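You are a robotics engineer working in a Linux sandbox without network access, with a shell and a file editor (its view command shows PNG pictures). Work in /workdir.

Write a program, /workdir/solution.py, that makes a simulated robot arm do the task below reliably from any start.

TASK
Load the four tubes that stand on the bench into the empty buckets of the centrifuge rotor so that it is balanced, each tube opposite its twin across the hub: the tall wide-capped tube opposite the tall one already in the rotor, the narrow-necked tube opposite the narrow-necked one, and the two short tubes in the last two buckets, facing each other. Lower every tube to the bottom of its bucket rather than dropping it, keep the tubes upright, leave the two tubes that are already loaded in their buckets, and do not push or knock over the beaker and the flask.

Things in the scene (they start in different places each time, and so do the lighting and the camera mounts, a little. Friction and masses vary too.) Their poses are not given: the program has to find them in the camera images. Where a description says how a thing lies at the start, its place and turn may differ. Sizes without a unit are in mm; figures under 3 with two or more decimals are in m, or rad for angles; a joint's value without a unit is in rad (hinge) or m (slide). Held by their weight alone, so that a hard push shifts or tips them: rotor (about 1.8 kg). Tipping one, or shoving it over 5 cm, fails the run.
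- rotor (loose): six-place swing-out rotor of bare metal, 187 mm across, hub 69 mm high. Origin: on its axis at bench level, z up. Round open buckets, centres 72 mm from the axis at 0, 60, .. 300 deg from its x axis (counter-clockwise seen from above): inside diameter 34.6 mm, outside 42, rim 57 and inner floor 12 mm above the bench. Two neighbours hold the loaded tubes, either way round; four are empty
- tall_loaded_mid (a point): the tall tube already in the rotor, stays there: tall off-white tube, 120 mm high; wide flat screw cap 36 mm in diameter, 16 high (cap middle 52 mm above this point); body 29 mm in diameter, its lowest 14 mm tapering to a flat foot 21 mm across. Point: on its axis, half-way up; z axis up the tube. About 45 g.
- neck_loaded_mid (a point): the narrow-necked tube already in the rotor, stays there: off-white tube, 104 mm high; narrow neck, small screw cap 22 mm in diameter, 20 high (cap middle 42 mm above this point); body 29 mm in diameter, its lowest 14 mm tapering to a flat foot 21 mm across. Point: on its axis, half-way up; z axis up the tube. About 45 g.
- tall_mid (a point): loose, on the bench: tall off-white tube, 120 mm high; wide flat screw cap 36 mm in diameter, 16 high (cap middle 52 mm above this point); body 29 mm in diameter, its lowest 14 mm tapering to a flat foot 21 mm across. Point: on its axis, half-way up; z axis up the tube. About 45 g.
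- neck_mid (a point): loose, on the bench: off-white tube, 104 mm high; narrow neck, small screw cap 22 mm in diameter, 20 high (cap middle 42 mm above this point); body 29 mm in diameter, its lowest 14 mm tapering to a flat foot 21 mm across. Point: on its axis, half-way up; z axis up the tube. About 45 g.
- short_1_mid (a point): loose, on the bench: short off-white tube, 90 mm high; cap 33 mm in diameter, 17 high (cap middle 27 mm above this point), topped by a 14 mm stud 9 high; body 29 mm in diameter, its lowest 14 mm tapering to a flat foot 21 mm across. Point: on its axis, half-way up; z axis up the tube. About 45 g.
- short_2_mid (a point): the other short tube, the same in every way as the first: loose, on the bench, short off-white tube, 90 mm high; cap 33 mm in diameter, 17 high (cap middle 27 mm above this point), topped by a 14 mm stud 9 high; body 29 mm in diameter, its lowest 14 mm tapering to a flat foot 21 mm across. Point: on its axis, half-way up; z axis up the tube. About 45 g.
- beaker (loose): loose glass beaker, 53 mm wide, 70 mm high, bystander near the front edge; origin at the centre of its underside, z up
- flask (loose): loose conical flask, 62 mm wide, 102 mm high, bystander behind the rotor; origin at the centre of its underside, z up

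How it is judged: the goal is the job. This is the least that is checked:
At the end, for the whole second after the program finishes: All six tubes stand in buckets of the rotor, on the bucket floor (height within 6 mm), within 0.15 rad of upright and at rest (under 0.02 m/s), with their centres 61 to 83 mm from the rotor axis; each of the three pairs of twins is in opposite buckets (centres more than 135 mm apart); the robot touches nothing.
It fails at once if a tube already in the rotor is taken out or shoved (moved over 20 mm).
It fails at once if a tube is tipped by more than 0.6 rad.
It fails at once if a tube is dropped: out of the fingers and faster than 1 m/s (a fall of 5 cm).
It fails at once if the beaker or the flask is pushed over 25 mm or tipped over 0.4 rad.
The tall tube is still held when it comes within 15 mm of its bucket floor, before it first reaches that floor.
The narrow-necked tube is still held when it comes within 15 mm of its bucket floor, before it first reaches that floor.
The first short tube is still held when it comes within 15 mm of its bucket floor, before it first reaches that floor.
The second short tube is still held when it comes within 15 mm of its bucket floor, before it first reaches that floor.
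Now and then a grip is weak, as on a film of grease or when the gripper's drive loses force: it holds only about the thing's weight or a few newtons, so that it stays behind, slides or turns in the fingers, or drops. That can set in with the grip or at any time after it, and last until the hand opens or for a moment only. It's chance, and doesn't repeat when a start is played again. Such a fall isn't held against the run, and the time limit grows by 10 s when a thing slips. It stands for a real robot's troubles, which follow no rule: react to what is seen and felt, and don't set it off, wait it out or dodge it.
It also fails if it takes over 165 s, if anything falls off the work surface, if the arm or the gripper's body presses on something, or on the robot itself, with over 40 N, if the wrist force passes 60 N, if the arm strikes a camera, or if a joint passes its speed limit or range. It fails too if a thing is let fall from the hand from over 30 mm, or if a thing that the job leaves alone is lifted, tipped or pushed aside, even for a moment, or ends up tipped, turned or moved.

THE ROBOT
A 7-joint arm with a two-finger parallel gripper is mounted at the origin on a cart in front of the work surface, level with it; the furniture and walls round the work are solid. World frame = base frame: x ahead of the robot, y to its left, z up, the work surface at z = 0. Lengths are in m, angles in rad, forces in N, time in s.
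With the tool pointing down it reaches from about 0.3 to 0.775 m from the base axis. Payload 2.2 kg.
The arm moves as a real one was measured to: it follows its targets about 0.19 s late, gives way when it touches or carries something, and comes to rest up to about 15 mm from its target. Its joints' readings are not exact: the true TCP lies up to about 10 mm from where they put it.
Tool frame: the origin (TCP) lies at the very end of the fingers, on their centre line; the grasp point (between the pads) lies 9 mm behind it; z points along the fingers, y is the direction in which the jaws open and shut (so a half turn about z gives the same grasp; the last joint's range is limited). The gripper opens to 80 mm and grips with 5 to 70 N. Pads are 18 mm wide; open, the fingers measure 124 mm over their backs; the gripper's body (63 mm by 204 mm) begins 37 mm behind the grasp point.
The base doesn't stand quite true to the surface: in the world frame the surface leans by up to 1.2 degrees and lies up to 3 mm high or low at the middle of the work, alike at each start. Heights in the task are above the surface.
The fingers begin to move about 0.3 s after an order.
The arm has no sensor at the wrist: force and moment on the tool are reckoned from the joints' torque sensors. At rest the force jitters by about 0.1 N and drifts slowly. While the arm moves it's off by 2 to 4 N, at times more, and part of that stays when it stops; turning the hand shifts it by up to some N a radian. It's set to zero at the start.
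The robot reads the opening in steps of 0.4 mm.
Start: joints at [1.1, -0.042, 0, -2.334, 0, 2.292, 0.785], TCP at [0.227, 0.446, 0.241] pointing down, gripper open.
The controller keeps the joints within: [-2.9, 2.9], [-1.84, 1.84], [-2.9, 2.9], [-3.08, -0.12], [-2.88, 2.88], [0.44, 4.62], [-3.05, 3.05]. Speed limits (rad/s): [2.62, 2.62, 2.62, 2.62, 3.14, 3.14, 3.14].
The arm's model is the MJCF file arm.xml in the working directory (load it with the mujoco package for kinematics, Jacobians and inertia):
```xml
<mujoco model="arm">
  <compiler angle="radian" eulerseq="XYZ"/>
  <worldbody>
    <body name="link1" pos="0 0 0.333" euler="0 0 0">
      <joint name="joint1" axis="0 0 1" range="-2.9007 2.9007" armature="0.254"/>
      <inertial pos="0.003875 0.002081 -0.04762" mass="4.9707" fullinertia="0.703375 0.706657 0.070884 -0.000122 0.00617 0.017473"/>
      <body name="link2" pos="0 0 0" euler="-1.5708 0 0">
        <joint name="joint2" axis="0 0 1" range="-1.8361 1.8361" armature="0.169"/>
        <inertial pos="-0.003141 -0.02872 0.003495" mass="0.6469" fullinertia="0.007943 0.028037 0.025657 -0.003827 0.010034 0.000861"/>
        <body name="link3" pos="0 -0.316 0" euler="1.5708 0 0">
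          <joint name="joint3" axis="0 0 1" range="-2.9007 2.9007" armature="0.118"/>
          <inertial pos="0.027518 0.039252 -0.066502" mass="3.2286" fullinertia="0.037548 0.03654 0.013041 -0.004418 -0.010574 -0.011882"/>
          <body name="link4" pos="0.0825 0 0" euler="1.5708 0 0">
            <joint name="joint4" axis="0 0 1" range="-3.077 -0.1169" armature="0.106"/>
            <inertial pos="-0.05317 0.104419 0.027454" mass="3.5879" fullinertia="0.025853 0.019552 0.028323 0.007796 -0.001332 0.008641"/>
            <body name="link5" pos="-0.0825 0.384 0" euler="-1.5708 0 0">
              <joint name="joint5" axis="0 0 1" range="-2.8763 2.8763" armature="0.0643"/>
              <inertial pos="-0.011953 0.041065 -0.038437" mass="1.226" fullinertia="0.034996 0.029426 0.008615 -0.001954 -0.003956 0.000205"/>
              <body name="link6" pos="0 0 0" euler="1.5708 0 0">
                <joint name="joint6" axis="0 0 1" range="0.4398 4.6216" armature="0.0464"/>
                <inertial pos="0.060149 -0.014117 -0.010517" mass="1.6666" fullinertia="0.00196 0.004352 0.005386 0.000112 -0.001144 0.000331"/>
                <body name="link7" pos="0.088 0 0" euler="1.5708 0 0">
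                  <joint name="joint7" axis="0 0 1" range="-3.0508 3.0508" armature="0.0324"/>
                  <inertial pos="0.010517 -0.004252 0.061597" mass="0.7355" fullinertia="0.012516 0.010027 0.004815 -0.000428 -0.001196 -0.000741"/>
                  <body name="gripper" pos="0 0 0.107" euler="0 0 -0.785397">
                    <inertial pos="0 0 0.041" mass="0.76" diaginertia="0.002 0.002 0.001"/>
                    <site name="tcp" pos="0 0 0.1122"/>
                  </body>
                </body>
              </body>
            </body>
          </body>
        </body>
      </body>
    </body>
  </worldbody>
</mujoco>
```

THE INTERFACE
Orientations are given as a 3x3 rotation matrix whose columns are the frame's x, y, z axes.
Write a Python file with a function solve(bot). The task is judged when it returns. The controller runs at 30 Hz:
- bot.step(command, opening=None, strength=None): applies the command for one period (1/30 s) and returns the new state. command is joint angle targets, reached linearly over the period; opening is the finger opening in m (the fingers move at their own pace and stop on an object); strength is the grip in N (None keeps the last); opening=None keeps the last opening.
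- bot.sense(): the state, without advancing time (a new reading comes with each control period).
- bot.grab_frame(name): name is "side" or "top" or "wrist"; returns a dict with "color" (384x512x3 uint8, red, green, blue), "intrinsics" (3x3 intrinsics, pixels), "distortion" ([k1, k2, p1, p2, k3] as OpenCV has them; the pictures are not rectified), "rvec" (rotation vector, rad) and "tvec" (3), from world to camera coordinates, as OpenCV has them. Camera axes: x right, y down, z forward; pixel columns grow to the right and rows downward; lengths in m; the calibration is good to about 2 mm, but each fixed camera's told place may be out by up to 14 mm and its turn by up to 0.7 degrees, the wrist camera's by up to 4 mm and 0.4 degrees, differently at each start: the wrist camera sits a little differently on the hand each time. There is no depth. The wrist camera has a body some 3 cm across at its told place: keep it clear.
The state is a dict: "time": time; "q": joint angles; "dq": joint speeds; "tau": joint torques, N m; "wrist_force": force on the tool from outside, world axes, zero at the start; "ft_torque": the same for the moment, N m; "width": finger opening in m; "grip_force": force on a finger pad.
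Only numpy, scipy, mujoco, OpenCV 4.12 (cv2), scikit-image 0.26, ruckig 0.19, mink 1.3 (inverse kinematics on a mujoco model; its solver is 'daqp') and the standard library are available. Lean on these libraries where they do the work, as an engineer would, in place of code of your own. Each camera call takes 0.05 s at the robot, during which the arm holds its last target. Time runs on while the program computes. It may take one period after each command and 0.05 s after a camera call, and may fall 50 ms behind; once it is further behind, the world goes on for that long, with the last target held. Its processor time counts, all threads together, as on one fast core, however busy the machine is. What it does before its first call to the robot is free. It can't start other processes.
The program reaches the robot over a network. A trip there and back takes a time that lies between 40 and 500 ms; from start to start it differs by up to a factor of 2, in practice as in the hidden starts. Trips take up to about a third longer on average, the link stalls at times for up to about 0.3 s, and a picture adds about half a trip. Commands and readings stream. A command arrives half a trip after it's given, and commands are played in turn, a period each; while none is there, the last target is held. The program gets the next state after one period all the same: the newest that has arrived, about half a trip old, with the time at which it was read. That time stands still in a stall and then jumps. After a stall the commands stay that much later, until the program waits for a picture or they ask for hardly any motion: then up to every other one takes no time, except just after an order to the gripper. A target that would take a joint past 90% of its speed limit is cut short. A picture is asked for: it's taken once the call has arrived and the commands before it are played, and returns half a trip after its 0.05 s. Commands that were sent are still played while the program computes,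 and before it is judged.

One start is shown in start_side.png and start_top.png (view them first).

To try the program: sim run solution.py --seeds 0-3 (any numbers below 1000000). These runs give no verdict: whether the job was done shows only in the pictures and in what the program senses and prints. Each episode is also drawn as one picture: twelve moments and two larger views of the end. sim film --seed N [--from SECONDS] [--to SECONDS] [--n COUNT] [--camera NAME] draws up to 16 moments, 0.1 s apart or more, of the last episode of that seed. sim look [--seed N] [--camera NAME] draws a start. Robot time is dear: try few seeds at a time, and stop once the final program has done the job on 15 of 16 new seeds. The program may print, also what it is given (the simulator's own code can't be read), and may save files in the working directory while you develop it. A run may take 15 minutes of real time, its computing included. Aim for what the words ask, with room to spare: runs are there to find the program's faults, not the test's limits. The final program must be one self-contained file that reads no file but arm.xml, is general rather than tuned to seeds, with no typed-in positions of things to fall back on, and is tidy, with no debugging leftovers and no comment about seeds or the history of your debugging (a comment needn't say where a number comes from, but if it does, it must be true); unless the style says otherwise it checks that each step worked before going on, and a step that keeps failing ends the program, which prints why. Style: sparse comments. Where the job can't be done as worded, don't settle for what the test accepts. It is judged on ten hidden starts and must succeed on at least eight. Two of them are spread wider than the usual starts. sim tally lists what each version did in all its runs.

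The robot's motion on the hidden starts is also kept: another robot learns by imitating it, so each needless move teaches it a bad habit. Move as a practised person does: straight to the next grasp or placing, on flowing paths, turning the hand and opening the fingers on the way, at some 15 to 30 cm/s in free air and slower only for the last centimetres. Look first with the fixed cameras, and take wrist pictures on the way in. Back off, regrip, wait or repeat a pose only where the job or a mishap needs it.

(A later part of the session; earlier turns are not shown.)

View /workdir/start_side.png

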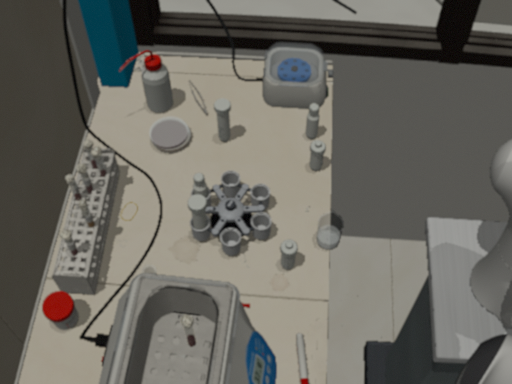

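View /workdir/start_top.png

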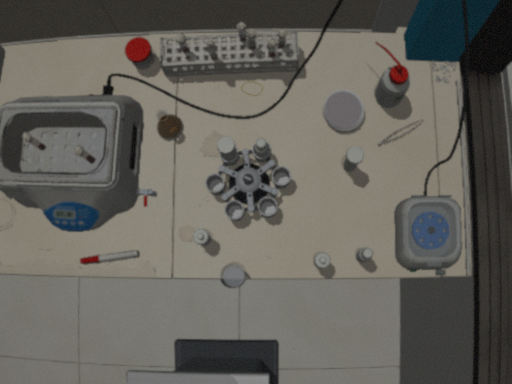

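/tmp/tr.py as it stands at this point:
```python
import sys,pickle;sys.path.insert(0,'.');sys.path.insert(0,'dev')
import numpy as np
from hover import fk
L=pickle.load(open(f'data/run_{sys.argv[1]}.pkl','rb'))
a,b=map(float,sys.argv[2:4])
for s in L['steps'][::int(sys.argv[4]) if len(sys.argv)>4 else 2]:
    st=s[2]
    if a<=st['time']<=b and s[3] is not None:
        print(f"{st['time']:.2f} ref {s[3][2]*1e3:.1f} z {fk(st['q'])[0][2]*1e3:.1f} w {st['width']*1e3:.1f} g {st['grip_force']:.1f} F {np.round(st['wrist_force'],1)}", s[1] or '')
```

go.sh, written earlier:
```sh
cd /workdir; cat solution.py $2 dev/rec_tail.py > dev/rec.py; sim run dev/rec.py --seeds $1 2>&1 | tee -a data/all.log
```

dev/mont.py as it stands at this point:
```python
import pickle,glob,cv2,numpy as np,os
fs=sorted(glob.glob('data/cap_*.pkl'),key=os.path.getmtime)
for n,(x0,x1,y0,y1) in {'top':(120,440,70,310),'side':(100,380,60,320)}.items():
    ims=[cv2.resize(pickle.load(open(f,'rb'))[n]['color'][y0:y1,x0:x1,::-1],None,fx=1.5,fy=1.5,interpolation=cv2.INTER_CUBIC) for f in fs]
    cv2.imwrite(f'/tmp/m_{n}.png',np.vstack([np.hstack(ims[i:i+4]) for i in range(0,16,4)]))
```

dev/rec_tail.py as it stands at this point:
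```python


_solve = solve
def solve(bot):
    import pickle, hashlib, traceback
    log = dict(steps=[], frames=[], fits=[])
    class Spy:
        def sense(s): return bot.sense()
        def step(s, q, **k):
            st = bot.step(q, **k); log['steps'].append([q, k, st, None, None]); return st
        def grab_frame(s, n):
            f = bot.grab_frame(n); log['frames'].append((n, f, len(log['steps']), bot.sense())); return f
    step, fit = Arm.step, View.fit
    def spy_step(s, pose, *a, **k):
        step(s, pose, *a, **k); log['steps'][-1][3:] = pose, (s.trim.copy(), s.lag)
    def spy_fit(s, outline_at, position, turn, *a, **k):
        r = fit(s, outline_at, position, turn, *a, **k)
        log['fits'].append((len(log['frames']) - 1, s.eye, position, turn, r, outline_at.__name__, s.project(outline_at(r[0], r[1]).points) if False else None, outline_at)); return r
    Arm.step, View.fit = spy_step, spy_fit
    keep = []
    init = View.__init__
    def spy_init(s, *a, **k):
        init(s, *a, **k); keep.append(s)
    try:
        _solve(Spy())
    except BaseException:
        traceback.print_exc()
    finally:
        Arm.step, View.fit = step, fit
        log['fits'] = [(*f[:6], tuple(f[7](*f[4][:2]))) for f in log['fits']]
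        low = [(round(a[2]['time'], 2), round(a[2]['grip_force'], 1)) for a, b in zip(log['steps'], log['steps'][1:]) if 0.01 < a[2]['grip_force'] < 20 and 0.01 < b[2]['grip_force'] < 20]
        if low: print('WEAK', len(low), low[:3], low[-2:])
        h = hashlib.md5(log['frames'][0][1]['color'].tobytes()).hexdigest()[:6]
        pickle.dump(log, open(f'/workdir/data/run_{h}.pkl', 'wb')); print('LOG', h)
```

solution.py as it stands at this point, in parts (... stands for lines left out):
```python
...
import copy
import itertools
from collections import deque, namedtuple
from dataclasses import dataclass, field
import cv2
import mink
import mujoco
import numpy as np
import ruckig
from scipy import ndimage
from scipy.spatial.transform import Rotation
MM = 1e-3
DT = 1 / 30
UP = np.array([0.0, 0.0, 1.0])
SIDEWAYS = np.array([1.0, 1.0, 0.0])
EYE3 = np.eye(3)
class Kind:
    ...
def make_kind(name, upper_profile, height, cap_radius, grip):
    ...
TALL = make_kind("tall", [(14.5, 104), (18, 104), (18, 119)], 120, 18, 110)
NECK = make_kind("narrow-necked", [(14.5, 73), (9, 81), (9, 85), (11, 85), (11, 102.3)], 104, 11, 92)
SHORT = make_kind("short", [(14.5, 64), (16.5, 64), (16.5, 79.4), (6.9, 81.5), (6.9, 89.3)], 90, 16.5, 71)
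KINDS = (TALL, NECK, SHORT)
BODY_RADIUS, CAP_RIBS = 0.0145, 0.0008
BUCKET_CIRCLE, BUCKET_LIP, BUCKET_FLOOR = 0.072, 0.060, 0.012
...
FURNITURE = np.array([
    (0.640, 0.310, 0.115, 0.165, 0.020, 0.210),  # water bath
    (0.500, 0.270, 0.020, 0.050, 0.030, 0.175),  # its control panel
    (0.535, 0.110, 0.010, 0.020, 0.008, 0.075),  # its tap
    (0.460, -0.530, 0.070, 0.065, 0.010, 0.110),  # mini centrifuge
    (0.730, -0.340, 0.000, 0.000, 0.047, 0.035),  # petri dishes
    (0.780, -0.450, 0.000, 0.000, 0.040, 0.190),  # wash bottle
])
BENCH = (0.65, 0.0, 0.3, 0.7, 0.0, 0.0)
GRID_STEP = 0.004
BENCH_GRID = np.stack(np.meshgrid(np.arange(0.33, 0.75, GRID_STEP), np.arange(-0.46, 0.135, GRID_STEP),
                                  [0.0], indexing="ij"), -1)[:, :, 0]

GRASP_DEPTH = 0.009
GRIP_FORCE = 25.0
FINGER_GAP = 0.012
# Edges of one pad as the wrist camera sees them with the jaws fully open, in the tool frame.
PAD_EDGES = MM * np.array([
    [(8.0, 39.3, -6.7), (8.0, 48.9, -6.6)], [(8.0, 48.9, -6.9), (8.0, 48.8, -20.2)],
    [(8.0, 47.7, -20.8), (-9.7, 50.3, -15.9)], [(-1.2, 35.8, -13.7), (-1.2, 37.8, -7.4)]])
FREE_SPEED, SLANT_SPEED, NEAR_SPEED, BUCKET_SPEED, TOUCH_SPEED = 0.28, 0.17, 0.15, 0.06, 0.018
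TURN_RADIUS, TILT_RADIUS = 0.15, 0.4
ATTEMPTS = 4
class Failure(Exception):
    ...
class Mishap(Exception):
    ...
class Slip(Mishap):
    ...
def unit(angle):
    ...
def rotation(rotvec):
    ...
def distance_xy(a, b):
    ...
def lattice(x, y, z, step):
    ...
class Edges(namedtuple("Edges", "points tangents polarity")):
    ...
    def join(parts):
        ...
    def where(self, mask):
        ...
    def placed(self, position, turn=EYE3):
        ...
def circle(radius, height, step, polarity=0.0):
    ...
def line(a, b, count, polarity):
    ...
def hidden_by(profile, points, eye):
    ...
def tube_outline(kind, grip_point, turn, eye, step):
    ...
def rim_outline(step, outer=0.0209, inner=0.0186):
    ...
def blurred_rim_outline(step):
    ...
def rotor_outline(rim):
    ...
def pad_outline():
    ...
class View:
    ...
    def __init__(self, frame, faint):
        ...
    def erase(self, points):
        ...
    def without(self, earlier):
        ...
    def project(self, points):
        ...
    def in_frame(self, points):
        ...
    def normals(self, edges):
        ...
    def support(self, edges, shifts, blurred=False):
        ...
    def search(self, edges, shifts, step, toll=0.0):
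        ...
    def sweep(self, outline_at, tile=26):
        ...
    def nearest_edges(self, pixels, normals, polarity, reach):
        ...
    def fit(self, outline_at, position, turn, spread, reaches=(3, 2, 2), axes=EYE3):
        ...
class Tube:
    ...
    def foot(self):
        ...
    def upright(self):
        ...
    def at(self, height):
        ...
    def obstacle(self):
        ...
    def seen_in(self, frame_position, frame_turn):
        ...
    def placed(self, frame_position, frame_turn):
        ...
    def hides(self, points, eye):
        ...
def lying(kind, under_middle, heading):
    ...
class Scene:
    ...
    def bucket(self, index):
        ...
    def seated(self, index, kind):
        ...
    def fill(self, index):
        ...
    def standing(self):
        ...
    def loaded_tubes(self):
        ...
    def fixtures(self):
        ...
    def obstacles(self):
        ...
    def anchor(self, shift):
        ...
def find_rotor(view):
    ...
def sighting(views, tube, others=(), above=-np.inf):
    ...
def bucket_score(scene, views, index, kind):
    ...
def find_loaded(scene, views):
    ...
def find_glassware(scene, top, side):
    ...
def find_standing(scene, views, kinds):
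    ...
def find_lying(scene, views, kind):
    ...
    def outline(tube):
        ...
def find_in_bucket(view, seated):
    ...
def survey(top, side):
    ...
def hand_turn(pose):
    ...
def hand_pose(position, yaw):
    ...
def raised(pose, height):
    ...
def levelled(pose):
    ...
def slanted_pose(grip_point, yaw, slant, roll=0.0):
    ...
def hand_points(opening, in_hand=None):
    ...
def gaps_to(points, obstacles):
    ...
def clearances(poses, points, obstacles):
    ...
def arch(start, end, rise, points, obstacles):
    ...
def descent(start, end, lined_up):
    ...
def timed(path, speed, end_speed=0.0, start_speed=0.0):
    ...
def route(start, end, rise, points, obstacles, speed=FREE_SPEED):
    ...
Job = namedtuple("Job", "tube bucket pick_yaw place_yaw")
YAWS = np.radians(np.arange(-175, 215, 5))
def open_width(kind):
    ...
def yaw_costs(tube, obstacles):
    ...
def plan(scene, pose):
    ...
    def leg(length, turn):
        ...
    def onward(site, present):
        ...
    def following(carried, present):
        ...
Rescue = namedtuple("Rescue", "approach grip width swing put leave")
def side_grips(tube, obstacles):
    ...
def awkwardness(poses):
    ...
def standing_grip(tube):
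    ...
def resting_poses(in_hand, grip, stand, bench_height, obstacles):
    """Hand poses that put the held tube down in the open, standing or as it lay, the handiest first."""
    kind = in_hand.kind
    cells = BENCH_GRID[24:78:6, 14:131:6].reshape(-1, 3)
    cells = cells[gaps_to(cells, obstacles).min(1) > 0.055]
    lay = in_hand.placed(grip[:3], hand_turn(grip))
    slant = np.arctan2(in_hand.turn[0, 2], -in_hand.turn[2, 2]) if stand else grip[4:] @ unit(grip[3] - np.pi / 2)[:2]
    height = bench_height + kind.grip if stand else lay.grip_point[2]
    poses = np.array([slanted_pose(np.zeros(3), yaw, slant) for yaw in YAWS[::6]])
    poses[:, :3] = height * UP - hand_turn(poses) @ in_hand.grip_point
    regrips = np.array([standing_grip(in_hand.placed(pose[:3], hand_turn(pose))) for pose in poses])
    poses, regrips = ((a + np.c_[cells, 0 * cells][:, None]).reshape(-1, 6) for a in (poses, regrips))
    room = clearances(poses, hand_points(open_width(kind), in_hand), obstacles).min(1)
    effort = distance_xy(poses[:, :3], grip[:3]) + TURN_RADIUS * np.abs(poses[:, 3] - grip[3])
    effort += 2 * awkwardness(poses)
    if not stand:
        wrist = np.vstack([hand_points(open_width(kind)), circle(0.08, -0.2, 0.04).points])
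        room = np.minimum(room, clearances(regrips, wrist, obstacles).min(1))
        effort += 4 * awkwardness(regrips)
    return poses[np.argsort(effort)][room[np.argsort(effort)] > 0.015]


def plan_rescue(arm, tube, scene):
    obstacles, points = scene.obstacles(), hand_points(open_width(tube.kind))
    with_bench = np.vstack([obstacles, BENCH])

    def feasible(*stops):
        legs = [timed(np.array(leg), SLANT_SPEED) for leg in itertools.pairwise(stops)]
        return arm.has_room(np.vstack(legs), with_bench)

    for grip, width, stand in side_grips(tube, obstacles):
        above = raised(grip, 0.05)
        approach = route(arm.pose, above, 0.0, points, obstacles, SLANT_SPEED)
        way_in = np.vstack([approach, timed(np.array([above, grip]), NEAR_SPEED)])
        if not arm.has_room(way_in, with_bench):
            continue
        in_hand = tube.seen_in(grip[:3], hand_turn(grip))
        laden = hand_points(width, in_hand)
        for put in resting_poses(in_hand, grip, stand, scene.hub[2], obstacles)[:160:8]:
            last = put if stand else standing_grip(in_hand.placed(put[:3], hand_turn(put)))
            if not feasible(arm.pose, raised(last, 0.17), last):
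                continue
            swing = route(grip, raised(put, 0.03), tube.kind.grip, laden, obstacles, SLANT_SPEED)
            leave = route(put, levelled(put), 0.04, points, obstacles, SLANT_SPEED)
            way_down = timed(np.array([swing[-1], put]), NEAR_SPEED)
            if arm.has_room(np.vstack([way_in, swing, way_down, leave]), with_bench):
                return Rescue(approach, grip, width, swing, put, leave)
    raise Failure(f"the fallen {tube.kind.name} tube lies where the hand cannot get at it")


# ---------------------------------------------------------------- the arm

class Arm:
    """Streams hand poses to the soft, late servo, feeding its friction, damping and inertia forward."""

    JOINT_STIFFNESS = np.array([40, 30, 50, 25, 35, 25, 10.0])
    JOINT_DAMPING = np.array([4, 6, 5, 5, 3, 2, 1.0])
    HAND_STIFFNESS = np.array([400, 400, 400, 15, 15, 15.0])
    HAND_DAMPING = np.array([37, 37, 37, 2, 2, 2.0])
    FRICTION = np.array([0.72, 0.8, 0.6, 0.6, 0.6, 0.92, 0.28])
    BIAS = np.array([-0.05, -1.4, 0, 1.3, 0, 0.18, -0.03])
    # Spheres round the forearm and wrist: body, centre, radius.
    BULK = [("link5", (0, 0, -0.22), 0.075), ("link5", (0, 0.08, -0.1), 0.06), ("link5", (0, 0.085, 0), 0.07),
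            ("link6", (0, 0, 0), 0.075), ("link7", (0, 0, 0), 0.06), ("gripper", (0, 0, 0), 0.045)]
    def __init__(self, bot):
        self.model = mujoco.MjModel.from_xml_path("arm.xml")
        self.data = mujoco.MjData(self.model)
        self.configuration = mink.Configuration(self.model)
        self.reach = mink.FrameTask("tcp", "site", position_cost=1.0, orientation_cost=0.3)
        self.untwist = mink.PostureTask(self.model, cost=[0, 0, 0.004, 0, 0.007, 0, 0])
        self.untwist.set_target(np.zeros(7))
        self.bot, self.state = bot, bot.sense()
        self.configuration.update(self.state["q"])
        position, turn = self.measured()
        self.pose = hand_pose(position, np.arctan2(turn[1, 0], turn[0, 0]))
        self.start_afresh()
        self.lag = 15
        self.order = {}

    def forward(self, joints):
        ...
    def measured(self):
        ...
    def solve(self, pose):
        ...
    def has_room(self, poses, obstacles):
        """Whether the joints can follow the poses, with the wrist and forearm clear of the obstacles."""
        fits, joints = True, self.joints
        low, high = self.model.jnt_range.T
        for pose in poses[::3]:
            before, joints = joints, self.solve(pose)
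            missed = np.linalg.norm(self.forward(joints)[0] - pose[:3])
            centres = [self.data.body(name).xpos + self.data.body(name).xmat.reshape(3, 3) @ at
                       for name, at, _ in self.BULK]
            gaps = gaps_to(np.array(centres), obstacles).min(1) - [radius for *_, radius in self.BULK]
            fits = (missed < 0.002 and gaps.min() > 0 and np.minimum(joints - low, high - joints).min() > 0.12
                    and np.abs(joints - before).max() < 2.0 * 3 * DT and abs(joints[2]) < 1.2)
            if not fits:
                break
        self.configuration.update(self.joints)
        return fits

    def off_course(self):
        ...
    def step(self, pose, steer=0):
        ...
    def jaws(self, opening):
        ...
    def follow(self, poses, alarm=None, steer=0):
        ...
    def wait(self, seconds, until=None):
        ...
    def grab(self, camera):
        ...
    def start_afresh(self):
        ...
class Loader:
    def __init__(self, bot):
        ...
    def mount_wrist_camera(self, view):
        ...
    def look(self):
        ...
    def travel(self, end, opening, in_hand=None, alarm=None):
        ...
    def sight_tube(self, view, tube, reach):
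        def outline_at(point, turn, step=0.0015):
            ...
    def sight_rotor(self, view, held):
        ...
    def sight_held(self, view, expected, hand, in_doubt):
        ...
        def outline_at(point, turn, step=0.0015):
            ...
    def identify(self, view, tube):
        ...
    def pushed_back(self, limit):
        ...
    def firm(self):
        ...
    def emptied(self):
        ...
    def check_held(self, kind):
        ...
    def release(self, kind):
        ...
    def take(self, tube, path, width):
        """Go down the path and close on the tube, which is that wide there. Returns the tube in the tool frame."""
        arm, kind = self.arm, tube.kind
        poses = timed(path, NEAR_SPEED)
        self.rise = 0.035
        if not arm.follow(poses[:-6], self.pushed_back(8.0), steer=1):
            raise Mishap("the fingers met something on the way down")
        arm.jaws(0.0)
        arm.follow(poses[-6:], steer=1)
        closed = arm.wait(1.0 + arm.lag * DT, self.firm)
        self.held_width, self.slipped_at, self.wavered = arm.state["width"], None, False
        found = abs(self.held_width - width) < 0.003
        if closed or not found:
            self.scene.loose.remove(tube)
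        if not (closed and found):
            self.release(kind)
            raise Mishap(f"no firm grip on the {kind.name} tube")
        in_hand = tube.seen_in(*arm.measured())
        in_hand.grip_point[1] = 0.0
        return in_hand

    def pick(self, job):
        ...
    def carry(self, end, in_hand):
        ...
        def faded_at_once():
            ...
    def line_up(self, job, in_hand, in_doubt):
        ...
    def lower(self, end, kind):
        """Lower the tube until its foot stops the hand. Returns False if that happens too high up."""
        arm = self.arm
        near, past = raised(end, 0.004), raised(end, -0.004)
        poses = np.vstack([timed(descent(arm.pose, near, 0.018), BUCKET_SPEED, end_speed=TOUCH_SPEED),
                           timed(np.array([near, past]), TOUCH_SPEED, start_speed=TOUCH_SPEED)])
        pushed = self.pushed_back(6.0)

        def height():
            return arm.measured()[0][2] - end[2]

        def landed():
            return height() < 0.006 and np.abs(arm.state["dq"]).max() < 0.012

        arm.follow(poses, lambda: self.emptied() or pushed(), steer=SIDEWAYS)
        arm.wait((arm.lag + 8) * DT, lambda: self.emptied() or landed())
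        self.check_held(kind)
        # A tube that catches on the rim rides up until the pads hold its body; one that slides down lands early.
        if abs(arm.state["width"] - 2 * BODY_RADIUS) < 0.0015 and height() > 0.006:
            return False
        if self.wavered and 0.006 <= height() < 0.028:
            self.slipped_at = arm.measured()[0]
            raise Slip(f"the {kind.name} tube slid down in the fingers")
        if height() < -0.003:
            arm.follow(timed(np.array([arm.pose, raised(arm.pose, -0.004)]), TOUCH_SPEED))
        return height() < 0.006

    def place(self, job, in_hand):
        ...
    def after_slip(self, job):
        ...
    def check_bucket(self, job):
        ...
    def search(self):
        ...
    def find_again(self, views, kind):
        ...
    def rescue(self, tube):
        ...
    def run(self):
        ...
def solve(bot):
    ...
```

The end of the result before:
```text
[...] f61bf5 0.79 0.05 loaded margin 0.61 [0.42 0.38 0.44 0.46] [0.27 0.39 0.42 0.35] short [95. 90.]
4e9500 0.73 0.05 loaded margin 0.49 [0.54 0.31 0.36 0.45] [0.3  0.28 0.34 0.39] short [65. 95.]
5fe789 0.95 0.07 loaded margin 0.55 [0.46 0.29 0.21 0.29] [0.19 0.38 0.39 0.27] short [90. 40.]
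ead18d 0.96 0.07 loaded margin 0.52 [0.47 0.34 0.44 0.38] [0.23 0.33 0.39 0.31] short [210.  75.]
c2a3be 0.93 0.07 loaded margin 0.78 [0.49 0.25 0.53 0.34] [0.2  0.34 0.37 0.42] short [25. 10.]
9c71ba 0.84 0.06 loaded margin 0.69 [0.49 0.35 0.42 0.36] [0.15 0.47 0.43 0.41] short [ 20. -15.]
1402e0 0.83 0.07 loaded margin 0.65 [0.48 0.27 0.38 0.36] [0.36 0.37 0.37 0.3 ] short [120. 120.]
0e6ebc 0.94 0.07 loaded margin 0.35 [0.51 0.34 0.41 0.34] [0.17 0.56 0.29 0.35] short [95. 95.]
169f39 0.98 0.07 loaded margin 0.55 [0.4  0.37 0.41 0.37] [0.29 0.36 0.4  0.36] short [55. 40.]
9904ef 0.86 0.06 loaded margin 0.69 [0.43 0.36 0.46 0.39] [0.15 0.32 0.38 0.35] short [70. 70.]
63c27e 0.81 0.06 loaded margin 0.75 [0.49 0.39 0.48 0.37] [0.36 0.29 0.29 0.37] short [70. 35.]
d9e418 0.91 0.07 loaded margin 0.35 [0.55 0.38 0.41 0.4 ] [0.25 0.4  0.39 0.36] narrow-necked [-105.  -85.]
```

```bash
cd /workdir && nproc; mk(){ d=/tmp/v$1; rm -rf $d; mkdir -p $d/dev; ln -s /workdir/data $d/data; cp arm.xml $d; cp dev/t13.py $d/dev; sed -e "$2" solution.py > $d/solution.py; sed -i "s/^for h,kind in .*/for h,kind in ():/" $d/dev/t13.py; (cd $d; OMP_NUM_THREADS=1 python dev/t13.py all > out.txt 2>&1; echo $1 "$2" $(tail -1 out.txt) maxtime $(grep -o "\] [0-9.]* {" out.txt | sort -k2 -n | tail -1)) & }
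mk 1 's/\[:160:8\]/[:600:23]/'
mk 2 's/0, 0, 0.004, 0, 0.007, 0, 0/0, 0, 0.006, 0, 0.003, 0, 0/'
mk 3 's/0, 0, 0.004, 0, 0.007, 0, 0/0, 0, 0.006, 0, 0.003, 0, 0/;s/\[:160:8\]/[:600:23]/'
mk 4 's/ and abs(joints\[2\]) < 1.2//'
mk 5 's/0, 0, 0.004, 0, 0.007, 0, 0/0, 0, 0.002, 0, 0.002, 0, 0/;s/\[:160:8\]/[:600:23]/'
mk 6 's/0, 0, 0.004, 0, 0.007, 0, 0/0, 0, 0.002, 0, 0.002, 0, 0/;s/\[:160:8\]/[:600:23]/;s/(0, 0.085, 0), 0.07)/(0, 0.08, 0), 0.06)/'
wait
```

```text
4
3 s/0, 0, 0.004, 0, 0.007, 0, 0/0, 0, 0.006, 0, 0.003, 0, 0/;s/\[:160:8\]/[:600:23]/ Counter({('lay', 'stand'): 31, ('nogrip',): 14, ('fail',): 11, ('stand',): 8}) maxtime ] 3.0 {
2 s/0, 0, 0.004, 0, 0.007, 0, 0/0, 0, 0.006, 0, 0.003, 0, 0/ Counter({('lay', 'stand'): 32, ('nogrip',): 14, ('fail',): 10, ('stand',): 8}) maxtime ] 3.1 {
6 s/0, 0, 0.004, 0, 0.007, 0, 0/0, 0, 0.002, 0, 0.002, 0, 0/;s/\[:160:8\]/[:600:23]/;s/(0, 0.085, 0), 0.07)/(0, 0.08, 0), 0.06)/ Counter({('lay', 'stand'): 29, ('nogrip',): 14, ('fail',): 11, ('stand',): 8, ('lay', 'lay', 'lay'): 2}) maxtime ] 4.1 {
5 s/0, 0, 0.004, 0, 0.007, 0, 0/0, 0, 0.002, 0, 0.002, 0, 0/;s/\[:160:8\]/[:600:23]/ Counter({('lay', 'stand'): 28, ('nogrip',): 14, ('fail',): 12, ('stand',): 8, ('lay', 'lay', 'lay'): 2}) maxtime ] 3.9 {
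1 s/\[:160:8\]/[:600:23]/ Counter({('fail',): 26, ('lay', 'stand'): 16, ('nogrip',): 14, ('stand',): 7, ('lay', 'lay', 'lay'): 1}) maxtime ] 5.7 {
4 s/ and abs(joints\[2\]) < 1.2// Counter({('lay', 'stand'): 20, ('fail',): 20, ('nogrip',): 14, ('stand',): 7, ('lay', 'fail'): 3}) maxtime ] 6.2 {
```

```bash
cd /workdir && sed -i 's/0, 0, 0.004, 0, 0.007, 0, 0/0, 0, 0.006, 0, 0.003, 0, 0/' solution.py && python dev/t13.py && bash dev/go.sh 17 dev/drop.py;  bash dev/go.sh 20 dev/drop.py; sim tally | tail -2
```

```text
[ 0.37  -0.078  0.     0.     0.032  0.072] [ 0.454 -0.024  0.017] [ 0.364 -0.022  0.02 ]
short [ 0.404 -0.023] [-0.999  0.015] ['fail'] 0.9 {}
[ 0.369 -0.064  0.     0.     0.032  0.072] [ 0.566 -0.143 -0.092] [ 0.566 -0.143  0.012]
narrow-necked [ 0.566 -0.143] [0. 0.] ['nogrip'] 0.1 {}
seed 17: ran (68.07 s, 3.78 s of it while the program computed)
  peaks (forces smoothed over 0.04 s; joint_speed as a share of its limit): {'wrist_N': 6.88, 'joint_speed': 0.4}
  printed:
    Mishap: the narrow-necked tube slipped out of the fingers
    The narrow-necked tube has fallen over: picking it up
    All four tubes are loaded
    WEAK 11 [(48.56, 0.0), (48.79, 18.7), (48.83, 5.9)] [(49.07, 0.9), (49.09, 0.9)]
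    LOG 1c01b1
seed 17 drawn, picture: /workdir/pics/film_45_17.png
1 run
seed 20: ran (51.78 s, 3.42 s of it while the program computed)
  peaks (forces smoothed over 0.04 s; joint_speed as a share of its limit): {'wrist_N': 4.06, 'joint_speed': 0.41}
  printed:
    Mishap: the narrow-necked tube slipped out of the fingers
    The grip is weak: gripping again
    The narrow-necked tube has fallen over: picking it up
    Stopped: the fallen narrow-necked tube lies where the hand cannot get at it
    WEAK 47 [(30.73, 0.1), (30.97, 18.7), (31.0, 6.2)] [(42.23, 0.2), (42.23, 0.2)]
    LOG 5314e3
seed 20 drawn, picture: /workdir/pics/film_46_20.png
1 run
version 15, dev/rec.py: 2 runs, on seeds 17,20; peak wrist force 7 N, highest fall 65 mm, largest shift of a thing to be left alone 0 mm
The program as it stands hasn't run.
```

```bash
cd /workdir && python /tmp/tr.py 1c01b1 47.5 52 3;  python /tmp/tr.py 5314e3 30.3 34 3; python -c "
import cv2,numpy as np
a=cv2.imread('pics/film_45_17.png');b=cv2.imread('pics/film_46_20.png')[675:]
cv2.imwrite('/tmp/m.png',np.vstack([a,b]))"
```

View /tmp/m.png

```text
47.50 ref 54.3 z 65.9 w 46.0 g 0.0 F [0.3 0.6 3.4] 
47.59 ref 41.4 z 66.1 w 46.0 g 0.0 F [ 0.6 -0.1  2.8] 
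47.69 ref 28.4 z 65.6 w 46.0 g 0.0 F [1.1 0.  3.2] 
47.80 ref 19.5 z 60.2 w 46.0 g 0.0 F [0.1 0.4 4.5] {'opening': 0.0, 'strength': 25.0}
47.88 ref 16.6 z 50.6 w 46.0 g 0.0 F [-0.1 -0.1  4.6] 
48.00 ref 16.4 z 33.7 w 46.0 g 0.0 F [0.6 1.2 3.7] 
48.08 ref 16.4 z 23.2 w 46.0 g 0.0 F [0.  0.3 3.6] 
48.19 ref 16.4 z 16.0 w 46.0 g 0.0 F [ 0.7 -0.3  4.1] 
48.29 ref 16.4 z 15.6 w 46.0 g 0.0 F [-0.2  0.9  4. ] 
48.40 ref 16.4 z 15.8 w 42.1 g 0.0 F [-0.8  1.3  3.8] 
48.50 ref 16.4 z 15.8 w 32.8 g 0.0 F [-0.4  1.   3.5] 
48.59 ref 16.4 z 15.8 w 23.8 g 0.0 F [-0.2  0.9  3.6] 
48.70 ref 16.5 z 15.9 w 21.4 g 24.8 F [-0.2  0.6  3.4] 
48.79 ref 18.5 z 15.9 w 21.4 g 18.7 F [-0.1  0.7  4.2] 
48.89 ref 25.6 z 15.9 w 21.8 g 1.1 F [-0.7  0.4  3.5] 
48.99 ref 38.6 z 15.9 w 21.8 g 0.9 F [-0.7  0.4  3.5] 
49.09 ref 54.9 z 16.0 w 21.8 g 0.9 F [-0.9  1.   3.2] 
49.20 ref 71.9 z 19.8 w 21.4 g 25.0 F [-0.1  0.7  0.2] 
49.29 ref 88.9 z 29.4 w 21.4 g 25.0 F [ 0.7 -0.2  0. ] 
49.39 ref 105.3 z 45.9 w 21.4 g 25.0 F [0.9 0.3 1.3] 
49.49 ref 116.3 z 64.5 w 21.4 g 25.0 F [0.1 0.6 0.4] 
49.59 ref 121.3 z 82.5 w 21.4 g 25.0 F [0.5 0.9 1.4] 
49.69 ref 124.5 z 99.8 w 21.4 g 25.0 F [0.7 0.6 1.5] 
49.79 ref 126.9 z 114.6 w 21.4 g 25.0 F [-0.5  0.7  1.8] 
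49.89 ref 128.9 z 123.2 w 21.4 g 25.0 F [-0.7  1.8  1.8] 
50.00 ref 130.6 z 126.0 w 21.4 g 25.0 F [-0.1  1.   1.8] 
50.10 ref 132.0 z 127.4 w 21.4 g 25.0 F [1.  2.3 1.2] 
50.19 ref 133.3 z 128.9 w 21.4 g 25.0 F [0.3 0.8 1.3] 
50.29 ref 134.4 z 130.5 w 21.4 g 25.0 F [0.2 1.2 1.5] 
50.40 ref 135.3 z 132.2 w 21.4 g 25.0 F [0.5 3.2 1.1] 
50.50 ref 136.1 z 133.5 w 21.4 g 25.0 F [ 0.5  1.5 -0.3] 
50.60 ref 136.9 z 134.6 w 21.4 g 25.0 F [0.6 2.  2.2] 
50.70 ref 137.5 z 135.5 w 21.4 g 25.0 F [0.1 1.5 1.5] 
50.79 ref 138.1 z 136.2 w 21.4 g 25.0 F [0.2 0.8 1.4] 
50.88 ref 138.5 z 136.8 w 21.4 g 25.0 F [1.3 1.7 1.1] 
51.00 ref 138.9 z 137.5 w 21.4 g 25.0 F [0.4 2.2 1.8] 
51.09 ref 139.3 z 138.2 w 21.4 g 25.0 F [-0.7  1.2  1.9] 
51.20 ref 139.5 z 139.2 w 21.4 g 25.0 F [0.2 2.4 1.3] 
51.29 ref 139.7 z 139.9 w 21.4 g 25.0 F [0.2 1.8 1.3] 
51.39 ref 139.8 z 140.4 w 21.4 g 25.0 F [1.5 3.1 0.5] 
51.50 ref 139.9 z 140.6 w 21.4 g 25.0 F [0.9 2.4 1.7] 
51.60 ref 139.9 z 140.6 w 21.4 g 25.0 F [ 0.2  2.1 -0.1] 
51.68 ref 139.8 z 140.6 w 21.4 g 25.0 F [-0.3  2.7  0.1] 
51.80 ref 139.6 z 140.6 w 21.4 g 25.0 F [0.8 2.9 0.5] 
51.89 ref 139.4 z 140.6 w 21.4 g 25.0 F [0.7 2.7 1. ] 
51.99 ref 139.1 z 140.8 w 21.4 g 25.0 F [-1.2  1.6  1.3] 
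30.36 ref 103.5 z 102.1 w 60.1 g 0.0 F [ 6.9 -5.   0.9] 
30.47 ref 103.5 z 101.9 w 60.1 g 0.0 F [ 6.  -6.   1.2] 
30.57 ref 103.5 z 101.9 w 55.4 g 0.0 F [ 6.3 -5.9  1.1] 
30.67 ref 103.5 z 101.9 w 46.0 g 0.0 F [ 6.  -6.   1.3] 
30.77 ref 103.5 z 101.9 w 35.9 g 0.1 F [ 5.6 -5.9  1.4] 
30.86 ref 103.7 z 101.9 w 35.5 g 25.0 F [ 5.5 -6.3  1.5] 
30.97 ref 105.7 z 101.9 w 35.5 g 18.7 F [ 5.5 -6.4  1.3] 
31.06 ref 110.2 z 101.9 w 35.9 g 3.8 F [ 5.6 -6.   1.3] 
31.16 ref 112.9 z 101.9 w 35.9 g 3.6 F [ 5.5 -6.1  1. ] 
31.27 ref 112.7 z 101.9 w 35.9 g 3.6 F [ 5.4 -6.2  1.1] 
31.37 ref 110.3 z 102.0 w 35.9 g 3.6 F [ 5.4 -6.2  1. ] 
31.47 ref 106.1 z 103.7 w 35.9 g 3.6 F [ 7.1 -6.5 -0.3] 
31.57 ref 103.7 z 108.4 w 35.9 g 3.6 F [ 6.9 -5.1 -0.6] 
31.66 ref 103.5 z 111.2 w 35.9 g 3.6 F [ 7.5 -5.7 -1. ] {'opening': 0.060000000000000005, 'strength': 25.0}
31.76 ref 103.5 z 111.4 w 35.9 g 3.6 F [ 7.7 -6.3 -1.3] 
31.87 ref 103.5 z 110.1 w 35.9 g 3.6 F [ 7.  -5.7  0.8] 
31.98 ref 103.5 z 106.4 w 35.9 g 3.6 F [ 6.6 -5.5  1.7] 
32.07 ref 103.5 z 104.6 w 35.9 g 3.6 F [ 7.5 -5.5  1.6] 
32.15 ref 103.5 z 104.5 w 35.9 g 3.6 F [ 7.2 -5.6  1.3] 
32.27 ref 103.5 z 104.5 w 35.9 g 3.6 F [ 7.2 -5.5  1.4] 
32.36 ref 103.5 z 104.5 w 37.0 g 0.1 F [ 7.2 -5.4  0.9] 
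32.45 ref 103.5 z 104.3 w 44.5 g 0.0 F [ 6.8 -5.3  0.7] 
32.56 ref 103.5 z 104.1 w 55.0 g 0.0 F [ 7.1 -5.4  0.8] 
32.66 ref 103.5 z 104.0 w 59.3 g 0.0 F [ 7.1 -5.2  1. ] 
32.74 ref 103.5 z 104.0 w 60.1 g 0.0 F [ 7.2 -5.3  0.9] 
32.87 ref 103.5 z 104.0 w 60.1 g 0.0 F [ 7.1 -5.3  1. ] 
32.97 ref 103.5 z 104.0 w 60.1 g 0.0 F [ 7.  -5.3  0.8] 
33.07 ref 103.5 z 104.0 w 60.1 g 0.0 F [ 7.  -5.3  0.8] 
33.17 ref 103.5 z 104.0 w 55.8 g 0.0 F [ 7.  -5.2  0.9] 
33.27 ref 103.5 z 104.0 w 46.8 g 0.0 F [ 7.1 -5.1  0.8] 
33.37 ref 103.5 z 104.0 w 36.7 g 0.1 F [ 7.1 -5.1  1. ] 
33.46 ref 103.7 z 104.0 w 35.5 g 25.0 F [ 6.8 -5.5  1. ] 
33.55 ref 105.7 z 104.0 w 35.5 g 25.0 F [ 6.9 -5.6  1.2] 
33.66 ref 112.9 z 104.0 w 35.5 g 25.0 F [ 6.9 -5.8  1.2] 
33.77 ref 127.7 z 104.0 w 35.5 g 25.0 F [ 6.9 -5.9  1.1] 
33.86 ref 149.2 z 104.0 w 35.5 g 25.0 F [ 7.  -5.9  1.2] 
33.95 ref 169.6 z 104.0 w 35.5 g 25.0 F [ 7.  -6.   1.2]
```

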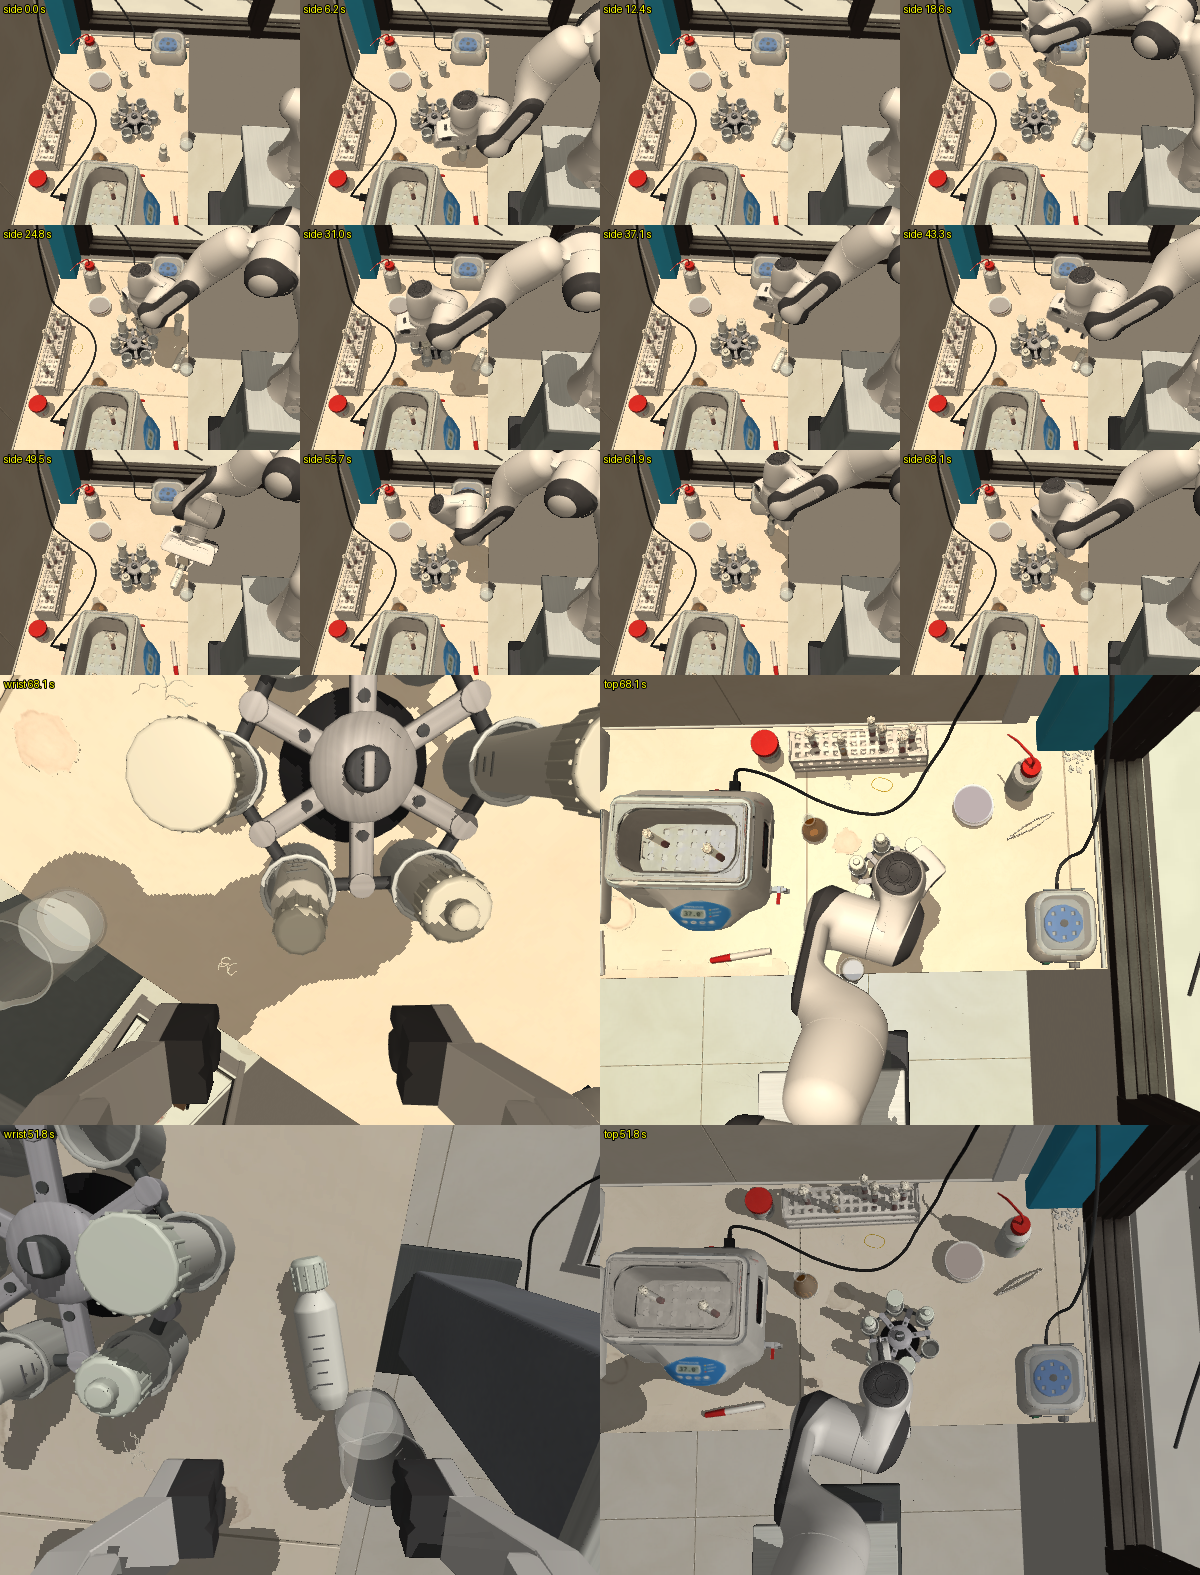

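```bash
cd /workdir && python - <<'EOF'
s = open('solution.py').read()
def rep(a, b):
    global s
    assert s.count(a) == 1, (s.count(a), a)
    s = s.replace(a, b)
rep('''        if abs(arm.state["width"] - 2 * BODY_RADIUS) < 0.0015 and height() > 0.006:
            return False
        if self.wavered and 0.006 <= height() < 0.028:
''','''        rode_up = abs(arm.state["width"] - 2 * BODY_RADIUS) < 0.0015
        if self.wavered and not rode_up and 0.006 <= height() < 0.028:
''')
rep('''        if closed or not found:
            self.scene.loose.remove(tube)
''','''        still_there = found and not closed
        if not still_there:
            self.scene.loose.remove(tube)
''')
open('solution.py','w').write(s)
EOF
python - <<'EOF'
import sys,pickle,glob;sys.path.insert(0,'.')
from solution import *
np.set_printoptions(precision=3,suppress=True,linewidth=170)
H=[];T={};G=[];B=[]
fr=[(lambda D:(D['top'],D['side']))(pickle.load(open(f,'rb'))) for f in glob.glob('data/cap_*.pkl')]
for h in '63d367 fd4ebf eb21a7 1c01b1 5314e3'.split():
    F=pickle.load(open(f'data/run_{h}.pkl','rb'))['frames'];fr.append((F[1][1],F[2][1]))
for a,b in fr:
    sc=survey(View(a,4.),View(b,4.));H.append(sc.hub[:2]);G.append(sc.glassware[0,:2])
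    if len(sc.glassware)>2:B.append(sc.glassware[2,:2])
    for t in sc.loose:T.setdefault('t',[]).append(t.foot[:2])
for n,a in (('hub',H),('flask',G),('beaker',B),('tubes',T['t'])): a=np.array(a);print(n,len(a),a.min(0),a.max(0))
I=np.full((800,900,3),255,np.uint8)
P=lambda p:(int((0.3-p[1])*1000),int((0.95-p[0])*1000))
for a,c in ((H,(0,0,0)),(G,(0,120,200)),(B,(200,100,0)),(T['t'],(0,0,255))):
    for p in a: cv2.circle(I,P(p),4,c,-1)
cv2.rectangle(I,P((.33,-.46)),P((.75,.135)),(0,160,0),1)
for x,y,a,b,r,_ in FURNITURE: cv2.rectangle(I,P((x-a-r,y-b-r)),P((x+a+r,y+b+r)),(150,150,150),1)
cv2.imwrite('/tmp/m.png',I)
EOF
```

View /tmp/m.png

```text
hub 21 [ 0.502 -0.217] [ 0.618 -0.044]
flask 21 [0.634 0.   ] [0.698 0.08 ]
beaker 20 [ 0.35  -0.092] [ 0.386 -0.044]
tubes 84 [ 0.37  -0.402] [0.646 0.094]
```

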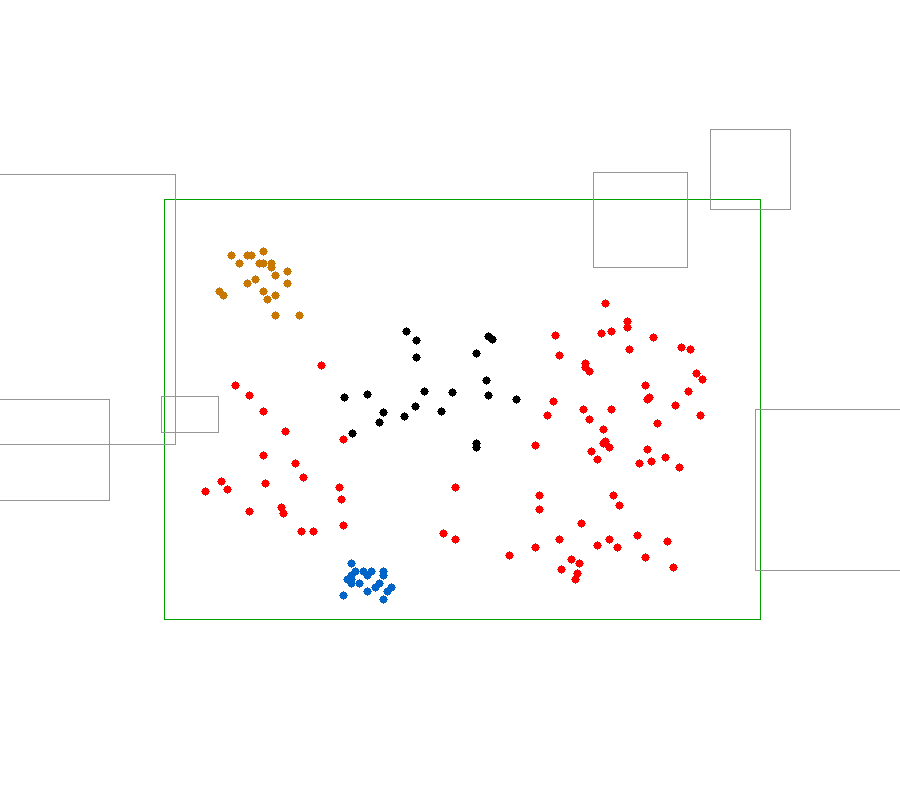

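```bash
cd /workdir && cp solution.py /tmp/old_sol.py && sed -i 's/np.arange(0.33, 0.75, GRID_STEP), np.arange(-0.46, 0.135, GRID_STEP)/np.arange(0.33, 0.77, GRID_STEP), np.arange(-0.50, 0.18, GRID_STEP)/; s/BENCH_GRID\[24:78:6, 14:131:6\]/BENCH_GRID[24:78:6, 24:141:6]/' solution.py && python - <<'EOF'
import sys,pickle,glob,time;sys.path.insert(0,'.');sys.path.insert(0,'/tmp')
import solution as N, old_sol as O, numpy as np, cv2
cv2.setNumThreads(1)
fr=[(lambda D:(D['top'],D['side']))(pickle.load(open(f,'rb'))) for f in glob.glob('data/cap_*.pkl')]
for h in '63d367 fd4ebf eb21a7 1c01b1 5314e3'.split():
    F=pickle.load(open(f'data/run_{h}.pkl','rb'))['frames'];fr.append((F[1][1],F[2][1]))
for a,b in fr:
    o=O.survey(O.View(a,4.),O.View(b,4.));t=time.process_time();n=N.survey(N.View(a,4.),N.View(b,4.));t=time.process_time()-t
    d=max(min(np.linalg.norm(x.foot-y.foot) for y in o.loose if y.kind.name==x.kind.name) for x in n.loose)
    print(round(t,2),round(d*1e3,1),round(np.linalg.norm(o.hub-n.hub)*1e3,1),np.abs(o.glassware-n.glassware).max().round(3) if len(o.glassware)==len(n.glassware) else 'GLASS',list(o.loaded)==list(n.loaded),end=' | ')
EOF
echo; awk 'length>120 {print FNR": "length}' solution.py; python - <<'EOF'
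import ast,re
src=open('/workdir/solution.py').read();t=ast.parse(src)
names=set()
for n in ast.walk(t):
    if isinstance(n,(ast.FunctionDef,ast.ClassDef)): names.add(n.name)
    if isinstance(n,ast.Name) and isinstance(n.ctx,ast.Store): names.add(n.id)
    if isinstance(n,ast.alias): names.add(n.asname or n.name)
print([n for n in names if len(re.findall(r'\b'+n+r'\b',src))<2])
EOF
sed -n '/^Rescue = /,/^def awk/p' solution.py
```

```text
1.07 0.0 0.0 0.0 True | 1.09 0.0 0.0 0.0 True | 1.14 0.0 0.0 0.0 True | 1.12 0.0 0.0 0.0 True | 1.0 0.0 0.0 0.0 True | 0.87 0.0 0.0 0.0 True | 0.85 0.0 0.0 0.0 True | 1.02 0.0 0.0 0.0 True | 0.98 0.0 0.0 0.0 True | 0.99 0.0 0.0 0.0 True | 1.23 0.0 0.0 0.0 True | 1.1 0.0 0.0 0.0 True | 1.03 0.0 0.0 0.0 True | 1.08 0.0 0.0 0.0 True | 1.07 0.0 0.0 0.0 True | 1.06 0.0 0.0 0.0 True | 1.07 0.0 0.0 0.0 True | 1.11 0.0 0.0 0.0 True | 1.06 0.0 0.0 0.0 True | 1.28 0.0 0.0 0.0 True | 1.0 4.5 0.0 0.0 True | 
[]
Rescue = namedtuple("Rescue", "approach grip width swing put leave")


def side_grips(tube, obstacles):
    """Grips on a fallen tube as (pose, width, whether it can be stood up from there), the best first."""
    kind, heading = tube.kind, np.arctan2(tube.turn[1, 2], tube.turn[0, 2])
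    options, bonuses = [], []
    heights, slants = (kind.grip, 0.058, 0.04, 0.023), (0.75, 0.55, 0.95, 0, 0.3, -0.3, -0.55, -0.8)
    for roll, height, slant, side in itertools.product((0, 0.2, -0.2), heights, slants, (1, -1)):
        towards_palm = kind.height - height if slant > 0 else height
        if min(towards_palm, 0.05) * np.sin(abs(slant)) + 0.018 * np.cos(slant) < 0.034:
            yaw = (heading + np.pi * (side > 0) + 2.4) % (2 * np.pi) - 2.4
            on_cap = height == kind.grip
            pose = slanted_pose(tube.at(height) + (0.002 + 0.015 * abs(roll)) * UP, yaw, side * slant, roll)
            stand = on_cap and slant > 0.5 and not roll
            options.append((pose, 2 * (kind.cap_radius if on_cap else BODY_RADIUS), stand))
            bonuses.append(0.008 * stand - 0.04 * abs(roll))
    room = clearances(np.array([option[0] for option in options]), hand_points(open_width(kind)), obstacles).min(1)
    merit = np.minimum(room, 0.015) + bonuses
    return [options[k] for k in np.argsort(-merit, kind="stable") if room[k] > 0.002][:30]


def awkwardness(poses):
```

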